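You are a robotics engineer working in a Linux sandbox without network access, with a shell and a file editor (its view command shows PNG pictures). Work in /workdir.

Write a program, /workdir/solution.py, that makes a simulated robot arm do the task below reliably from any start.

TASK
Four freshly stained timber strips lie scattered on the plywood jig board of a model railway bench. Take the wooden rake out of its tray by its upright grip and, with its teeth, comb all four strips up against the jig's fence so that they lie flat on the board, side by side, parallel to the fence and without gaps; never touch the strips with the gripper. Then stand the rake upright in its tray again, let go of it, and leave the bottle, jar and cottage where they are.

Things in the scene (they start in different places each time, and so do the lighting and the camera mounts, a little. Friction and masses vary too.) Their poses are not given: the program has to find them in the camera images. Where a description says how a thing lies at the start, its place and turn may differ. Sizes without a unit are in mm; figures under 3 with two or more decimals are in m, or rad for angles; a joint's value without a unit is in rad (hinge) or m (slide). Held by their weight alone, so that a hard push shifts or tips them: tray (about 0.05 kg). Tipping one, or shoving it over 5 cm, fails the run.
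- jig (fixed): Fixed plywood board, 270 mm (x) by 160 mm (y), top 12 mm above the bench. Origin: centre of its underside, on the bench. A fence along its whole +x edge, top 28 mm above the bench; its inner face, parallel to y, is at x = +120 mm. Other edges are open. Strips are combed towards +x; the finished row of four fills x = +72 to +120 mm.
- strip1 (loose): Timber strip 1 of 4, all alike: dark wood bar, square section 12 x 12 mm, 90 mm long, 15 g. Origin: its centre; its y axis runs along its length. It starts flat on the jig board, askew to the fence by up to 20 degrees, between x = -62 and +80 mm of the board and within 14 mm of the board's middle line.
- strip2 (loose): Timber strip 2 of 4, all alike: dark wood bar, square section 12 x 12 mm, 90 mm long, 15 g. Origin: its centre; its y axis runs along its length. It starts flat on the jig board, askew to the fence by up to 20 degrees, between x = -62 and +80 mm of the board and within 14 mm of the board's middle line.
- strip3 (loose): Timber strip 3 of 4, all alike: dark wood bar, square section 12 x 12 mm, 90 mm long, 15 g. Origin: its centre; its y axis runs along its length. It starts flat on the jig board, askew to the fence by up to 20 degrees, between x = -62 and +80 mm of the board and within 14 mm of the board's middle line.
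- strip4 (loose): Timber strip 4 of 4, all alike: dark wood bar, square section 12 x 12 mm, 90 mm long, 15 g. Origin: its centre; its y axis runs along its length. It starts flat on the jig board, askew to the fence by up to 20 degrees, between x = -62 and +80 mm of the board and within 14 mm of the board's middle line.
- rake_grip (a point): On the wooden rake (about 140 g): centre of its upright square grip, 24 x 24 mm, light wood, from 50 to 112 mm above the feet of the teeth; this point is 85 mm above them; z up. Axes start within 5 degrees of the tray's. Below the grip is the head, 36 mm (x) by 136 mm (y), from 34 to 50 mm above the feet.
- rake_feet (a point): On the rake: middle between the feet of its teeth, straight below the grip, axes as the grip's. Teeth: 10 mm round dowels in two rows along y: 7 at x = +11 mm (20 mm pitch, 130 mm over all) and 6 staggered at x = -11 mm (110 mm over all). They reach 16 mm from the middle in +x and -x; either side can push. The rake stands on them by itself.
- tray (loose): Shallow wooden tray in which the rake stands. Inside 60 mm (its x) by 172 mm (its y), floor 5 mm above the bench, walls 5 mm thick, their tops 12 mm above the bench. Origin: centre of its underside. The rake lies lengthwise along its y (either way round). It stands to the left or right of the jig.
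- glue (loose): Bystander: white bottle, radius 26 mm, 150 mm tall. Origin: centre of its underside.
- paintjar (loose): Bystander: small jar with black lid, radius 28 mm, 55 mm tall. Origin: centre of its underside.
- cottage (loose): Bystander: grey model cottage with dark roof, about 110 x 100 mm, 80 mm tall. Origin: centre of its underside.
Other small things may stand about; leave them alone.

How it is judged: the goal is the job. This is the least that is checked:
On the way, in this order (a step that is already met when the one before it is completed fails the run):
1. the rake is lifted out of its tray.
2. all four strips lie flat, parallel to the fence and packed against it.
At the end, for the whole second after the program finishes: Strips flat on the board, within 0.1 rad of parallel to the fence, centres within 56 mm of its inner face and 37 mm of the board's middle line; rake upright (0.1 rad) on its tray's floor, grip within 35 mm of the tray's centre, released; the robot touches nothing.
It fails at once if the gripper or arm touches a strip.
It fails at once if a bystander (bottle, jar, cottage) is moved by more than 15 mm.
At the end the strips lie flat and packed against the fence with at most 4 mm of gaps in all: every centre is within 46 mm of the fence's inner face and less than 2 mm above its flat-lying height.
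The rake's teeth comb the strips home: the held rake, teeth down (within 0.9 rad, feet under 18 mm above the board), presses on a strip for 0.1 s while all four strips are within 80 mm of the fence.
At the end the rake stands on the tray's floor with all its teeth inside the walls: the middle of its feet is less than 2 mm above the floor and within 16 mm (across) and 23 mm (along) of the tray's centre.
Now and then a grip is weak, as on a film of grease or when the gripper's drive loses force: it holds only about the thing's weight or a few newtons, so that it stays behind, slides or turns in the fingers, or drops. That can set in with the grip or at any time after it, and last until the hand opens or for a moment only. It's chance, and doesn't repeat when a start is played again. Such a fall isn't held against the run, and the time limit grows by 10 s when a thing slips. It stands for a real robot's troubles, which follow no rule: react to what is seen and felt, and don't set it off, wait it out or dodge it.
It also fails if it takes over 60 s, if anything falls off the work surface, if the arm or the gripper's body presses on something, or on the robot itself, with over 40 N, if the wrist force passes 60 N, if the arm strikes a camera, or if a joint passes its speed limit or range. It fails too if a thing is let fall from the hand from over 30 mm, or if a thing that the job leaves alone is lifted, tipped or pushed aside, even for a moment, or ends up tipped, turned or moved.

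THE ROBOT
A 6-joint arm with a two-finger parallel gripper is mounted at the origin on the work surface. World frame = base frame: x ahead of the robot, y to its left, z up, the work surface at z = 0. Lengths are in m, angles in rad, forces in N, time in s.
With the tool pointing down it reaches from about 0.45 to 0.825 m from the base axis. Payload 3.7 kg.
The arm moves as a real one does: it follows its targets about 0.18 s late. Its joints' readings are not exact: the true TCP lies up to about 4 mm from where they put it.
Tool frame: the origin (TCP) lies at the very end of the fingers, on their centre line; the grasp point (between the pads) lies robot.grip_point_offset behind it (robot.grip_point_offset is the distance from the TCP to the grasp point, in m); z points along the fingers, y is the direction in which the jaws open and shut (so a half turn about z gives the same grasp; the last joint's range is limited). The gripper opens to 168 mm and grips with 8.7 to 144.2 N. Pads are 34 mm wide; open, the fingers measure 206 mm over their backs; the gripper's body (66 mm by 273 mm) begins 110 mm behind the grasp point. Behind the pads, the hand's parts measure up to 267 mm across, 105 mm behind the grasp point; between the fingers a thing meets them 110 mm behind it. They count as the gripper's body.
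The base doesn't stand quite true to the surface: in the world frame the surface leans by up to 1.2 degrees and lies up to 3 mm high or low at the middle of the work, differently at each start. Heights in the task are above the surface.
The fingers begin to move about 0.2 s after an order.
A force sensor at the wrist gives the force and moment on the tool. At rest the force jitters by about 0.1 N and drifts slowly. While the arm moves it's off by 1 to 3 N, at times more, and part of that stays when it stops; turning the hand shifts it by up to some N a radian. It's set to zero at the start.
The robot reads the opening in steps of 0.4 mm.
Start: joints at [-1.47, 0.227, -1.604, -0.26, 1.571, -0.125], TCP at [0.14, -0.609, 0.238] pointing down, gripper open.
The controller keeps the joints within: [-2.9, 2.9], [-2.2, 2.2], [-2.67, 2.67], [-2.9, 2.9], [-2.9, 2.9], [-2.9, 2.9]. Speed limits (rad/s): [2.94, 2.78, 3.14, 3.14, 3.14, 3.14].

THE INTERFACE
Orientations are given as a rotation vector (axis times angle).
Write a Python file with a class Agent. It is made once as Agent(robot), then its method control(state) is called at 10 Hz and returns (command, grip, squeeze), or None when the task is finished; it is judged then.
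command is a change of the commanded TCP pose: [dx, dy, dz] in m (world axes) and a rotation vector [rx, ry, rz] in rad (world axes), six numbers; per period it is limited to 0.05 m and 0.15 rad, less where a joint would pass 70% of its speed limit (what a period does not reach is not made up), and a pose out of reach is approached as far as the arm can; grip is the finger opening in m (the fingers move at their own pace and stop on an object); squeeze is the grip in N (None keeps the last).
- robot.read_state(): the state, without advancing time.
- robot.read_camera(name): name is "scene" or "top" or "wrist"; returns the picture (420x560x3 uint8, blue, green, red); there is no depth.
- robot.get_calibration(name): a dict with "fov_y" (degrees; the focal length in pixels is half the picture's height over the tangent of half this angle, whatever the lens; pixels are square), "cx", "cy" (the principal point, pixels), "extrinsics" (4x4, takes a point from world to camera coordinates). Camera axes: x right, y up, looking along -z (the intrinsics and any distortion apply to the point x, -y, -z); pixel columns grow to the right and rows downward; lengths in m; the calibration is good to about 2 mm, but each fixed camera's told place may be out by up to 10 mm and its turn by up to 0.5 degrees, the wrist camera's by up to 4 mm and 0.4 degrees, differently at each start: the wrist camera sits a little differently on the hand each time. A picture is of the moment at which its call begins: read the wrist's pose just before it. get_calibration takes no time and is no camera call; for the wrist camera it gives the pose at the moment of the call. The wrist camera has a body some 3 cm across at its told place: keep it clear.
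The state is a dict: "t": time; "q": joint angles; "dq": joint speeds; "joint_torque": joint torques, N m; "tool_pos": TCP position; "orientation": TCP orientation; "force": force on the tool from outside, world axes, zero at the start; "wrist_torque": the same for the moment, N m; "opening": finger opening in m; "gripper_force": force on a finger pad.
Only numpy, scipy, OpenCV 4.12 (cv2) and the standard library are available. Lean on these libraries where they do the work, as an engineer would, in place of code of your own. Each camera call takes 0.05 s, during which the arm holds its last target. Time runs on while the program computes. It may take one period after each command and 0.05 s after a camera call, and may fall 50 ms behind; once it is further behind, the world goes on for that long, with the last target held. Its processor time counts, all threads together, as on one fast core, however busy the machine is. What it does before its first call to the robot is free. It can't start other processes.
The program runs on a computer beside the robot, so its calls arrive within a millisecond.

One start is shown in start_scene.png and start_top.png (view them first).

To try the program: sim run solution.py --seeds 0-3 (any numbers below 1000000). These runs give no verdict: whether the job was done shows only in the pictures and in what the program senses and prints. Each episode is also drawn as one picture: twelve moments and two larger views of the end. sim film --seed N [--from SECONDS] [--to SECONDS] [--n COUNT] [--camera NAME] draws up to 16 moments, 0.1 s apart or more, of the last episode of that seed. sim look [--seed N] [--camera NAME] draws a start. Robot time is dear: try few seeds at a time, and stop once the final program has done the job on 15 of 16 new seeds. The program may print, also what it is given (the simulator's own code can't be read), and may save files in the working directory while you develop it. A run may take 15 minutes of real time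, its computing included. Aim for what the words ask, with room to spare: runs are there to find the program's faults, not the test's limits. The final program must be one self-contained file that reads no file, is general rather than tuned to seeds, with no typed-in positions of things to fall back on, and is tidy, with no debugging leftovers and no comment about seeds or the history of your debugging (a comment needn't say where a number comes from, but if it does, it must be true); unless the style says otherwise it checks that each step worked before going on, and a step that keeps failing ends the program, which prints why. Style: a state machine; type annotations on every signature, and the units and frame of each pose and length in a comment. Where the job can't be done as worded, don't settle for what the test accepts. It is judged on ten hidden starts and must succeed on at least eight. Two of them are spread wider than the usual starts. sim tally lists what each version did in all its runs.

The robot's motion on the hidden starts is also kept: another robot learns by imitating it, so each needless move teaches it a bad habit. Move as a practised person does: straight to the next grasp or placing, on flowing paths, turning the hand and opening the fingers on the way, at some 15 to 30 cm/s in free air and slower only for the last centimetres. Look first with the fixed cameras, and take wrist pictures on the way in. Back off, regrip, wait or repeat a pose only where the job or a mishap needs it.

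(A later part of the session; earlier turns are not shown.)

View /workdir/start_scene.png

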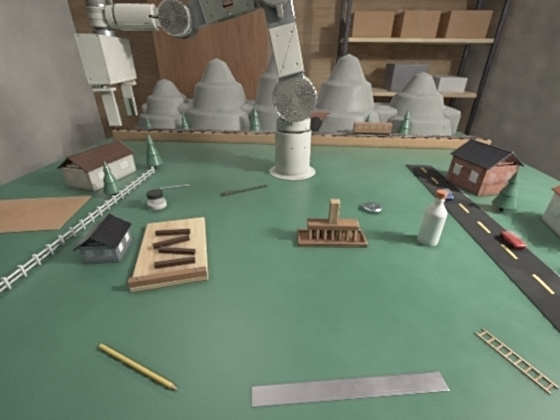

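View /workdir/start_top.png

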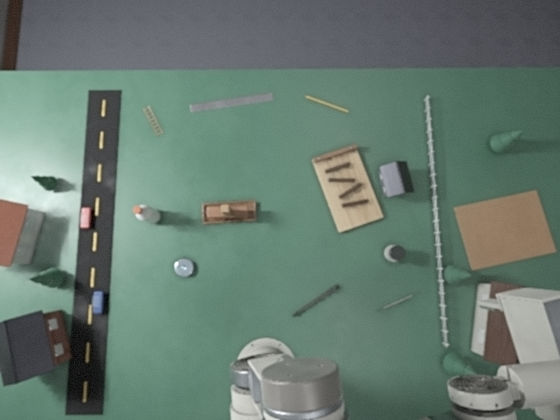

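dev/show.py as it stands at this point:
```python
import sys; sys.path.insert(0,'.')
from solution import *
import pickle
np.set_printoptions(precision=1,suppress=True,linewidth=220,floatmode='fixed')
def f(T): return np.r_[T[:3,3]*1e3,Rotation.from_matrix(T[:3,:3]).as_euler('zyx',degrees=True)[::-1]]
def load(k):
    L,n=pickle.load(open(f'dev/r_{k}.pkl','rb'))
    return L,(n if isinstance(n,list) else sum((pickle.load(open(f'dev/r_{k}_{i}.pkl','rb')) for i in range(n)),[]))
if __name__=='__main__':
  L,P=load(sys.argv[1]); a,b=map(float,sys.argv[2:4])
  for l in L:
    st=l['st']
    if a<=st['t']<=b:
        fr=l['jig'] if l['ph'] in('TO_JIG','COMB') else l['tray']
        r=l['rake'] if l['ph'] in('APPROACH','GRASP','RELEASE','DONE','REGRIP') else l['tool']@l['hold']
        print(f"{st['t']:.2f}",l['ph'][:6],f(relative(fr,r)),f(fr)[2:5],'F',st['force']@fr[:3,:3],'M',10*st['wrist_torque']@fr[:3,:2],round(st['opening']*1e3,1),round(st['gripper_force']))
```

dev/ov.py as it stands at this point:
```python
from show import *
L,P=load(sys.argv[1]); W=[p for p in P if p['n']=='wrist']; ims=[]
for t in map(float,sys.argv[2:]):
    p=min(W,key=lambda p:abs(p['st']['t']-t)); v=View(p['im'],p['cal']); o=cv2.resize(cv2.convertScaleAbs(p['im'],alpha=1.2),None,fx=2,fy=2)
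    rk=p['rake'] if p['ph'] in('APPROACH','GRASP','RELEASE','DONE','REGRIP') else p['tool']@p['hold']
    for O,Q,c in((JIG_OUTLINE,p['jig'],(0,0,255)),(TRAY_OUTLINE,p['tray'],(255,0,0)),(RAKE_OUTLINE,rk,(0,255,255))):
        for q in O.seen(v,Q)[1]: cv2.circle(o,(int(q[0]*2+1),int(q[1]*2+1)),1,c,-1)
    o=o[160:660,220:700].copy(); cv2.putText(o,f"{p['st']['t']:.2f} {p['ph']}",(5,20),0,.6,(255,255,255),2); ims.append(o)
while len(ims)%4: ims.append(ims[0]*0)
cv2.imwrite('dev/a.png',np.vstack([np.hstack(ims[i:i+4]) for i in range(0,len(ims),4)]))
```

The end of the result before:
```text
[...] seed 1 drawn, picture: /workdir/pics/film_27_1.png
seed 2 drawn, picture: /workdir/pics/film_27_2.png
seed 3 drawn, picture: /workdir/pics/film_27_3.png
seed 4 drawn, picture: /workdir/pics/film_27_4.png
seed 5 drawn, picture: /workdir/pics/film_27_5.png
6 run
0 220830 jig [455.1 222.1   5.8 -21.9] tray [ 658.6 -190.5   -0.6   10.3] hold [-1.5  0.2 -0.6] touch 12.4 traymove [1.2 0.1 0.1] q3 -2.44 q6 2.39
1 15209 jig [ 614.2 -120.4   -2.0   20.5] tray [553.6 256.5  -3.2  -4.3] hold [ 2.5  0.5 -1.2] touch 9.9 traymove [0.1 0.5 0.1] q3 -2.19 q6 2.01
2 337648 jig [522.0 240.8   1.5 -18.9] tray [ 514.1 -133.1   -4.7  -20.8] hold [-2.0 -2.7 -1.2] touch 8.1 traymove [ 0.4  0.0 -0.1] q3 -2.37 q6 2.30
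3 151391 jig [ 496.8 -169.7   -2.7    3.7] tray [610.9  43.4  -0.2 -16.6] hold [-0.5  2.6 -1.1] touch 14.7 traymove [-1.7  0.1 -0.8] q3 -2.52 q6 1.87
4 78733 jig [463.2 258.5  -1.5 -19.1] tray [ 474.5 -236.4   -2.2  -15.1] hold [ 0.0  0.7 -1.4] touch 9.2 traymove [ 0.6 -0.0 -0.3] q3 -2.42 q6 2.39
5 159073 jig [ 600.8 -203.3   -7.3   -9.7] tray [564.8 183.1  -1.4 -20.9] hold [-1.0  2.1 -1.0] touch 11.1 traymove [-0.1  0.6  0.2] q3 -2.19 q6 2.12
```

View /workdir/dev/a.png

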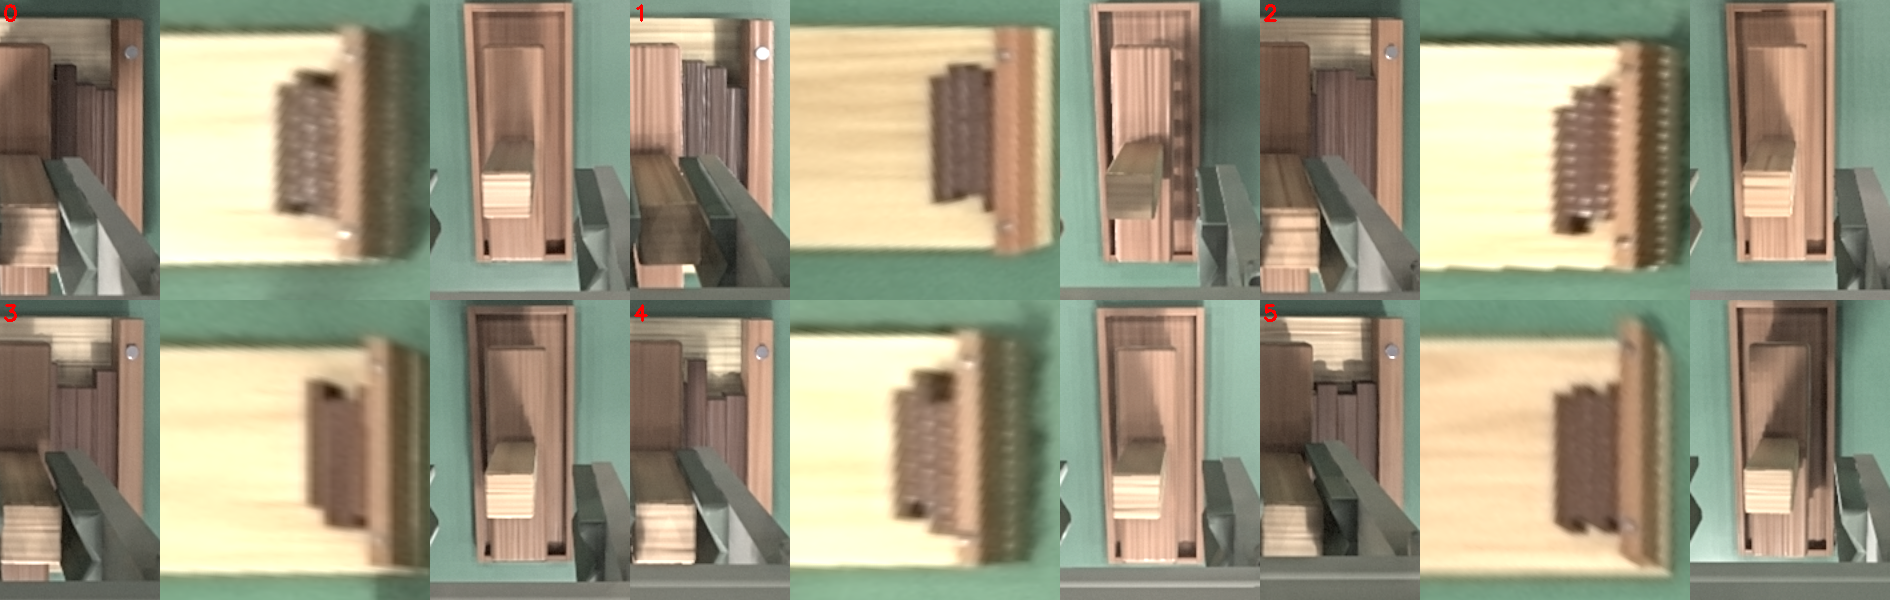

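```bash
cd /workdir; python3 dev/show.py 337648 11.3 18.5 | cut -c1-105 | awk 'NR<22||NR%2==0'; echo; python3 dev/show.py 151391 4.6 11.6 | cut -c1-135| awk 'NR<22||NR>40'; python3 dev/ov.py 337648 11.5 12 12.7 13.3 14 14.7 15.4 16.2
```

View /workdir/dev/a.png

```text
11.40 TO_TRA [-66.5 309.2  39.3  -0.7  -0.7   1.6] [-5.2  0.5  0.2] F [-0.1 -0.1  0.9] M [1.0 0.6] 24.3 0
11.55 REGRIP [-66.5 309.2  39.3  -0.7  -0.7   1.6] [-5.2  0.5  0.2] F [-0.2  0.5 -0.3] M [1.2 1.7] 24.7 1
11.70 REGRIP [-66.5 309.2  39.3  -0.7  -0.7   1.6] [-5.2  0.5  0.2] F [ 0.1 -3.7 -1.0] M [-3.6  0.2] 24.7
11.80 REGRIP [-66.5 309.2  39.3  -0.7  -0.7   1.6] [-5.2  0.5  0.2] F [ 0.3 -2.0  0.6] M [-1.9 -0.1] 24.7
11.90 REGRIP [-51.2 256.8   8.8   8.6   0.7   1.6] [-5.2  0.5  0.2] F [-0.4 -0.4  1.2] M [0.4 1.2] 24.7 0
12.05 REGRIP [-51.2 256.8   8.8   8.6   0.7   1.6] [-5.2  0.5  0.2] F [ 0.0 -0.3  1.4] M [0.3 1.2] 24.7 1
12.15 REGRIP [-51.2 256.8   8.8   8.6   0.7   1.6] [-5.2  0.5  0.2] F [-0.1  0.1  1.5] M [0.7 1.1] 24.7 1
12.25 REGRIP [-51.2 256.8   8.8   8.6   0.7   1.6] [-5.2  0.5  0.2] F [ 0.3 -0.4 -0.1] M [-0.1  0.6] 34.4
12.40 REGRIP [-53.6 258.9   5.3  10.5  -5.9   4.1] [-5.2  0.5  0.2] F [ 0.3 -0.5  0.0] M [-0.1  0.5] 56.8
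12.65 REGRIP [-53.8 260.2   2.9  11.6  -5.5   3.8] [-5.2  0.5  0.2] F [ 0.2 -0.7  0.2] M [-0.0  0.4] 64.0
12.80 REGRIP [-54.1 260.2   3.7  11.7  -5.4   3.8] [-5.2  0.5  0.2] F [0.2 0.4 0.8] M [-0.0  0.3] 64.0 0
12.95 REGRIP [-53.1 257.3   7.7   8.4  -7.9   3.3] [-5.2  0.5  0.2] F [ 0.6 -0.7  0.4] M [-1.5  1.6] 64.0
13.10 REGRIP [-51.7 257.1   5.2   6.5 -10.2   2.7] [-5.2  0.5  0.2] F [ 0.8 -1.1 -1.4] M [-4.5  2.1] 64.0
13.25 REGRIP [-51.3 260.1   0.3   7.8 -12.5   2.2] [-5.2  0.5  0.2] F [-0.9 -0.2 -0.8] M [-4.7  4.2] 64.0
13.40 GRASP [-51.3 260.1   0.3   7.8 -12.5   2.2] [-5.2  0.5  0.2] F [-0.3 -0.1 -1.2] M [-3.2  5.5] 64.0 
13.50 GRASP [-51.3 260.1   0.3   7.8 -12.5   2.2] [-5.2  0.5  0.2] F [-0.2  0.1  1.2] M [-2.7  5.2] 64.0 
13.60 GRASP [-51.3 260.1   0.3   7.8 -12.5   2.2] [-5.2  0.5  0.2] F [-1.2 -1.3 -1.7] M [-4.3  7.5] 64.0 
13.70 GRASP [-51.3 260.1   0.3   7.8 -12.5   2.2] [-5.2  0.5  0.2] F [-0.1 -1.1 -0.8] M [-4.2  6.3] 54.2 
13.80 GRASP [-51.3 260.1   0.3   7.8 -12.5   2.2] [-5.2  0.5  0.2] F [ 0.3 -0.6  0.1] M [-3.8  5.5] 39.6 
13.90 GRASP [-51.3 260.1   0.3   7.8 -12.5   2.2] [-5.2  0.5  0.2] F [-0.9 -2.8  3.4] M [-8.6  4.8] 24.3 
14.00 TO_JIG [ 70.3 -93.3  -3.6   7.4 -12.1   0.1] [ 1.5  0.2 -0.4] F [ 0.5 -2.7  3.0] M [-6.1  2.1] 23.9
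14.20 TO_JIG [ 70.2 -93.3  -3.7   7.4 -12.1   0.2] [ 1.5  0.2 -0.4] F [ 1.2 -2.8  5.1] M [-6.4 -1.2] 23.9
14.50 TO_JIG [ 66.9 -93.9  10.8   7.2 -11.6   0.1] [ 1.5  0.2 -0.4] F [-0.0 -1.5 -1.3] M [-4.7  6.2] 23.9
14.80 TO_JIG [ 61.0 -77.6  34.7   6.1  -9.9  -0.1] [ 1.5  0.2 -0.4] F [-0.9 -3.2  0.2] M [-5.9  5.2] 23.9
15.10 TO_JIG [ 36.5 -29.0  36.0   2.8  -3.9  -0.0] [ 1.7  0.0 -0.4] F [-2.2  1.2 -0.0] M [-0.1  2.3] 23.9
15.40 TO_JIG [20.7 -1.9 32.4  0.4 -0.3  0.1] [ 1.8 -0.1 -0.4] F [-0.1  0.4 -0.4] M [1.1 1.2] 23.9 59
15.70 TO_JIG [19.7 -1.4 21.1 -0.1  0.1 -0.1] [ 1.8 -0.1 -0.4] F [ 0.2 -0.5 -1.5] M [0.0 0.4] 23.9 59
15.90 TO_JIG [20.4 -0.4 20.6 -0.0 -0.0 -0.0] [ 1.8 -0.1 -0.4] F [-0.2  0.2 -1.2] M [0.0 0.5] 23.9 59
16.10 TO_JIG [20.8  0.1 19.4 -0.0 -0.1 -0.0] [ 1.8 -0.1 -0.4] F [-0.4 -0.1 -1.0] M [0.1 0.4] 23.9 59
16.30 TO_JIG [20.3 -0.1 17.3 -0.0 -0.0 -0.0] [ 1.8 -0.1 -0.4] F [ 0.4 -0.3 -1.4] M [-0.0  0.6] 23.9 59
16.50 TO_JIG [20.2 -0.2 15.5 -0.1 -0.0 -0.0] [ 1.8 -0.1 -0.4] F [ 0.5 -0.4 -1.6] M [-0.0  0.5] 23.9 59
16.70 TO_JIG [20.1 -0.2 13.9 -0.1  0.0 -0.0] [ 1.8 -0.1 -0.4] F [-0.2 -0.5 -1.4] M [0.1 0.5] 23.9 59
16.90 TO_JIG [20.1 -0.2 12.3 -0.1  0.0 -0.0] [ 1.8 -0.1 -0.4] F [-0.2 -1.0 -0.8] M [0.0 0.4] 23.9 59
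17.10 TO_JIG [20.1 -0.2 10.6 -0.1  0.0 -0.0] [ 1.8 -0.1 -0.4] F [-0.1  0.0 -1.7] M [0.0 0.4] 23.9 59
17.30 TO_JIG [20.1 -0.2  9.0 -0.1  0.0 -0.0] [ 1.8 -0.1 -0.4] F [-0.2 -0.4 -1.5] M [-0.1  0.5] 23.9 59
17.50 TO_JIG [20.1 -0.2  7.4 -0.1  0.0 -0.0] [ 1.8 -0.1 -0.4] F [ 0.3 -0.5 -2.1] M [-0.1  0.5] 23.9 59
17.70 TO_JIG [20.1 -0.2  5.8 -0.1  0.0 -0.0] [ 1.8 -0.1 -0.4] F [ 0.2 -0.6 -1.8] M [0.0 0.4] 23.9 59
17.90 TO_JIG [20.0 -0.2  4.2 -0.1  0.0 -0.0] [ 1.8 -0.1 -0.4] F [-0.4 -0.6 -1.4] M [-0.1  0.5] 23.9 59
18.10 TO_JIG [20.0 -0.2  2.6 -0.1  0.0 -0.0] [ 1.8 -0.1 -0.4] F [-0.1 -0.2 -1.4] M [-0.1  0.4] 23.9 59
18.30 REGRIP [-104.7  350.9   29.1   -0.4   -0.7    1.9] [-5.2  0.5  0.2] F [-0.1 -0.0 -0.9] M [-0.1  0.6
18.50 REGRIP [-104.7  350.9   29.1   -0.4   -0.7    1.9] [-5.2  0.5  0.2] F [-0.4  0.0 -1.6] M [-0.0  0.6

4.65 GRASP [ 0.0 -1.5  5.0 -0.0  0.0 -4.3] [ 0.3 -0.4  0.0] F [-0.2 -0.3 -0.1] M [0.0 0.3] 39.6 0
4.75 GRASP [ 0.0 -1.5  5.0 -0.0  0.0 -4.3] [ 0.3 -0.4  0.0] F [-0.9 -0.7  0.3] M [-0.6  2.0] 23.9 11
4.85 TO_JIG [129.0 202.7   6.5  -0.4   0.1 -23.7] [-1.3 -0.0 -0.1] F [-1.3 -0.2  2.7] M [-0.0  3.3] 23.9 45
5.05 TO_JIG [129.0 202.7   6.5  -0.4   0.1 -23.7] [-1.3 -0.0 -0.1] F [ 0.5 -0.1  0.2] M [ 0.5 -1.8] 23.9 11
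5.20 TO_JIG [127.0 202.8   7.3  -0.4   0.4 -23.7] [-1.3 -0.0 -0.1] F [-0.1 -0.5 -3.2] M [-0.0 -0.6] 23.9 10
5.35 REGRIP [-2.2 -3.0  5.8 -0.1  0.3 -4.3] [ 0.3 -0.4  0.0] F [ 1.5  0.6 -1.4] M [ 1.1 -0.8] 23.9 45
5.50 REGRIP [-2.2 -3.0  5.8 -0.1  0.3 -4.3] [ 0.3 -0.4  0.0] F [ 0.0 -1.0 -1.0] M [-0.2  0.4] 23.9 45
5.60 REGRIP [-2.2 -3.0  5.8 -0.1  0.3 -4.3] [ 0.3 -0.4  0.0] F [ 0.6 -0.4 -0.7] M [0.0 0.0] 23.9 45
5.70 REGRIP [ 1.9 -4.2 13.4 -1.4 -1.0 -9.7] [ 0.3 -0.4  0.0] F [-0.1  0.1 -1.9] M [0.2 0.5] 23.9 45
5.85 REGRIP [ 1.9 -4.2 13.4 -1.4 -1.0 -9.7] [ 0.3 -0.4  0.0] F [ 0.6 -0.2 -2.1] M [0.1 0.2] 23.9 45
5.95 REGRIP [ 1.9 -4.2 13.4 -1.4 -1.0 -9.7] [ 0.3 -0.4  0.0] F [ 0.6 -0.3 -2.0] M [0.3 0.0] 23.9 45
6.05 REGRIP [  1.9  -4.6  14.3  -1.5  -1.0 -10.0] [-0.5 -0.4  0.0] F [ 0.5  0.1 -0.0] M [0.7 0.1] 33.3 0
6.20 REGRIP [-10.4  -2.4   9.9   1.2  -0.5  -5.4] [-0.5 -0.4  0.0] F [ 0.4 -0.1 -0.3] M [0.1 0.3] 56.1 0
6.40 REGRIP [-10.4  -2.5   9.9   1.1  -0.5  -5.4] [-0.5 -0.4  0.0] F [ 0.5 -0.0 -0.3] M [0.2 0.2] 64.0 0
6.55 REGRIP [-10.4  -2.5   9.9   1.1  -0.5  -5.4] [-0.5 -0.4  0.0] F [ 0.3 -0.1  0.5] M [0.0 0.0] 64.0 0
6.70 REGRIP [-10.6  -3.0  10.4   0.9  -0.5  -5.2] [-0.5 -0.4  0.0] F [-0.1  0.2 -0.3] M [0.0 0.4] 64.0 0
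6.85 REGRIP [-10.6  -2.9   9.9   0.8  -0.5  -5.2] [-0.5 -0.4  0.0] F [-0.5 -0.5 -1.8] M [-0.4  0.8] 64.0 0
7.00 GRASP [-10.6  -2.9   9.9   0.8  -0.5  -5.2] [-0.5 -0.4  0.0] F [ 0.3 -0.6 -0.8] M [-0.3  0.7] 64.0 0
7.10 GRASP [-10.6  -2.9   9.9   0.8  -0.5  -5.2] [-0.5 -0.4  0.0] F [ 0.3 -0.6 -0.5] M [-0.3  0.5] 64.0 0
7.20 GRASP [-10.6  -2.9   9.9   0.8  -0.5  -5.2] [-0.5 -0.4  0.0] F [ 0.3 -0.6 -0.3] M [-0.4  0.4] 64.0 0
7.30 GRASP [-10.6  -2.9   9.9   0.8  -0.5  -5.2] [-0.5 -0.4  0.0] F [ 0.4 -0.6 -0.5] M [-0.2  0.5] 54.2 0
10.20 TO_JIG [-109.7    0.4   21.0    0.0    0.1   -0.0] [-2.8  0.5 -0.5] F [-0.3 -0.3 -2.5] M [-0.1  0.5] 23.9 45
10.30 TO_JIG [-109.3    0.1   20.6   -0.0    0.0    0.0] [-2.8  0.5 -0.5] F [-0.3 -0.8 -2.0] M [-0.0  0.5] 23.9 45
10.40 TO_JIG [-108.5   -0.5   20.9   -0.1   -0.1    0.0] [-2.8  0.5 -0.5] F [-0.1 -0.2 -2.2] M [-0.2  0.3] 23.9 45
10.50 TO_JIG [-108.4   -0.6   20.4   -0.1   -0.1    0.0] [-2.8  0.5 -0.5] F [-0.7 -0.2 -1.4] M [-0.1  0.5] 23.9 45
10.60 TO_JIG [-108.7   -0.5   19.3   -0.1   -0.0    0.0] [-2.8  0.5 -0.5] F [-0.2 -0.1 -2.1] M [0.0 0.5] 23.9 45
10.70 TO_JIG [-108.9   -0.5   18.3   -0.1   -0.0    0.0] [-2.8  0.5 -0.5] F [ 0.1 -0.4 -2.2] M [-0.1  0.5] 23.9 45
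10.80 TO_JIG [-108.9   -0.5   17.5   -0.1    0.0    0.0] [-2.8  0.5 -0.5] F [-0.1 -0.2 -1.9] M [-0.0  0.3] 23.9 45
10.90 TO_JIG [-109.0   -0.6   16.7   -0.1    0.0    0.0] [-2.8  0.5 -0.5] F [-0.2 -0.4 -1.9] M [-0.1  0.4] 23.9 45
11.00 TO_JIG [-109.0   -0.6   15.9   -0.1    0.0    0.0] [-2.8  0.5 -0.5] F [ 0.3 -0.3 -1.9] M [-0.1  0.4] 23.9 45
11.10 TO_JIG [-109.0   -0.6   15.1   -0.1    0.0    0.0] [-2.8  0.5 -0.5] F [ 0.2 -0.3 -2.0] M [-0.1  0.4] 23.9 45
11.20 COMB [-108.5   -1.0   14.7   -0.2   -0.1    0.0] [-2.8  0.5 -0.5] F [-2.9  3.3 10.9] M [ 9.4 12.1] 23.9 45
11.35 COMB [-107.7   -1.6   14.7   -0.2   -0.1    0.0] [-2.8  0.5 -0.5] F [-7.3  5.7 24.3] M [18.2 25.4] 23.9 45
11.50 COMB [-107.8   -0.3   15.5   -0.1    0.1   -0.0] [-2.8  0.5 -0.5] F [-2.3  0.4 -3.4] M [0.6 3.1] 23.9 45
```

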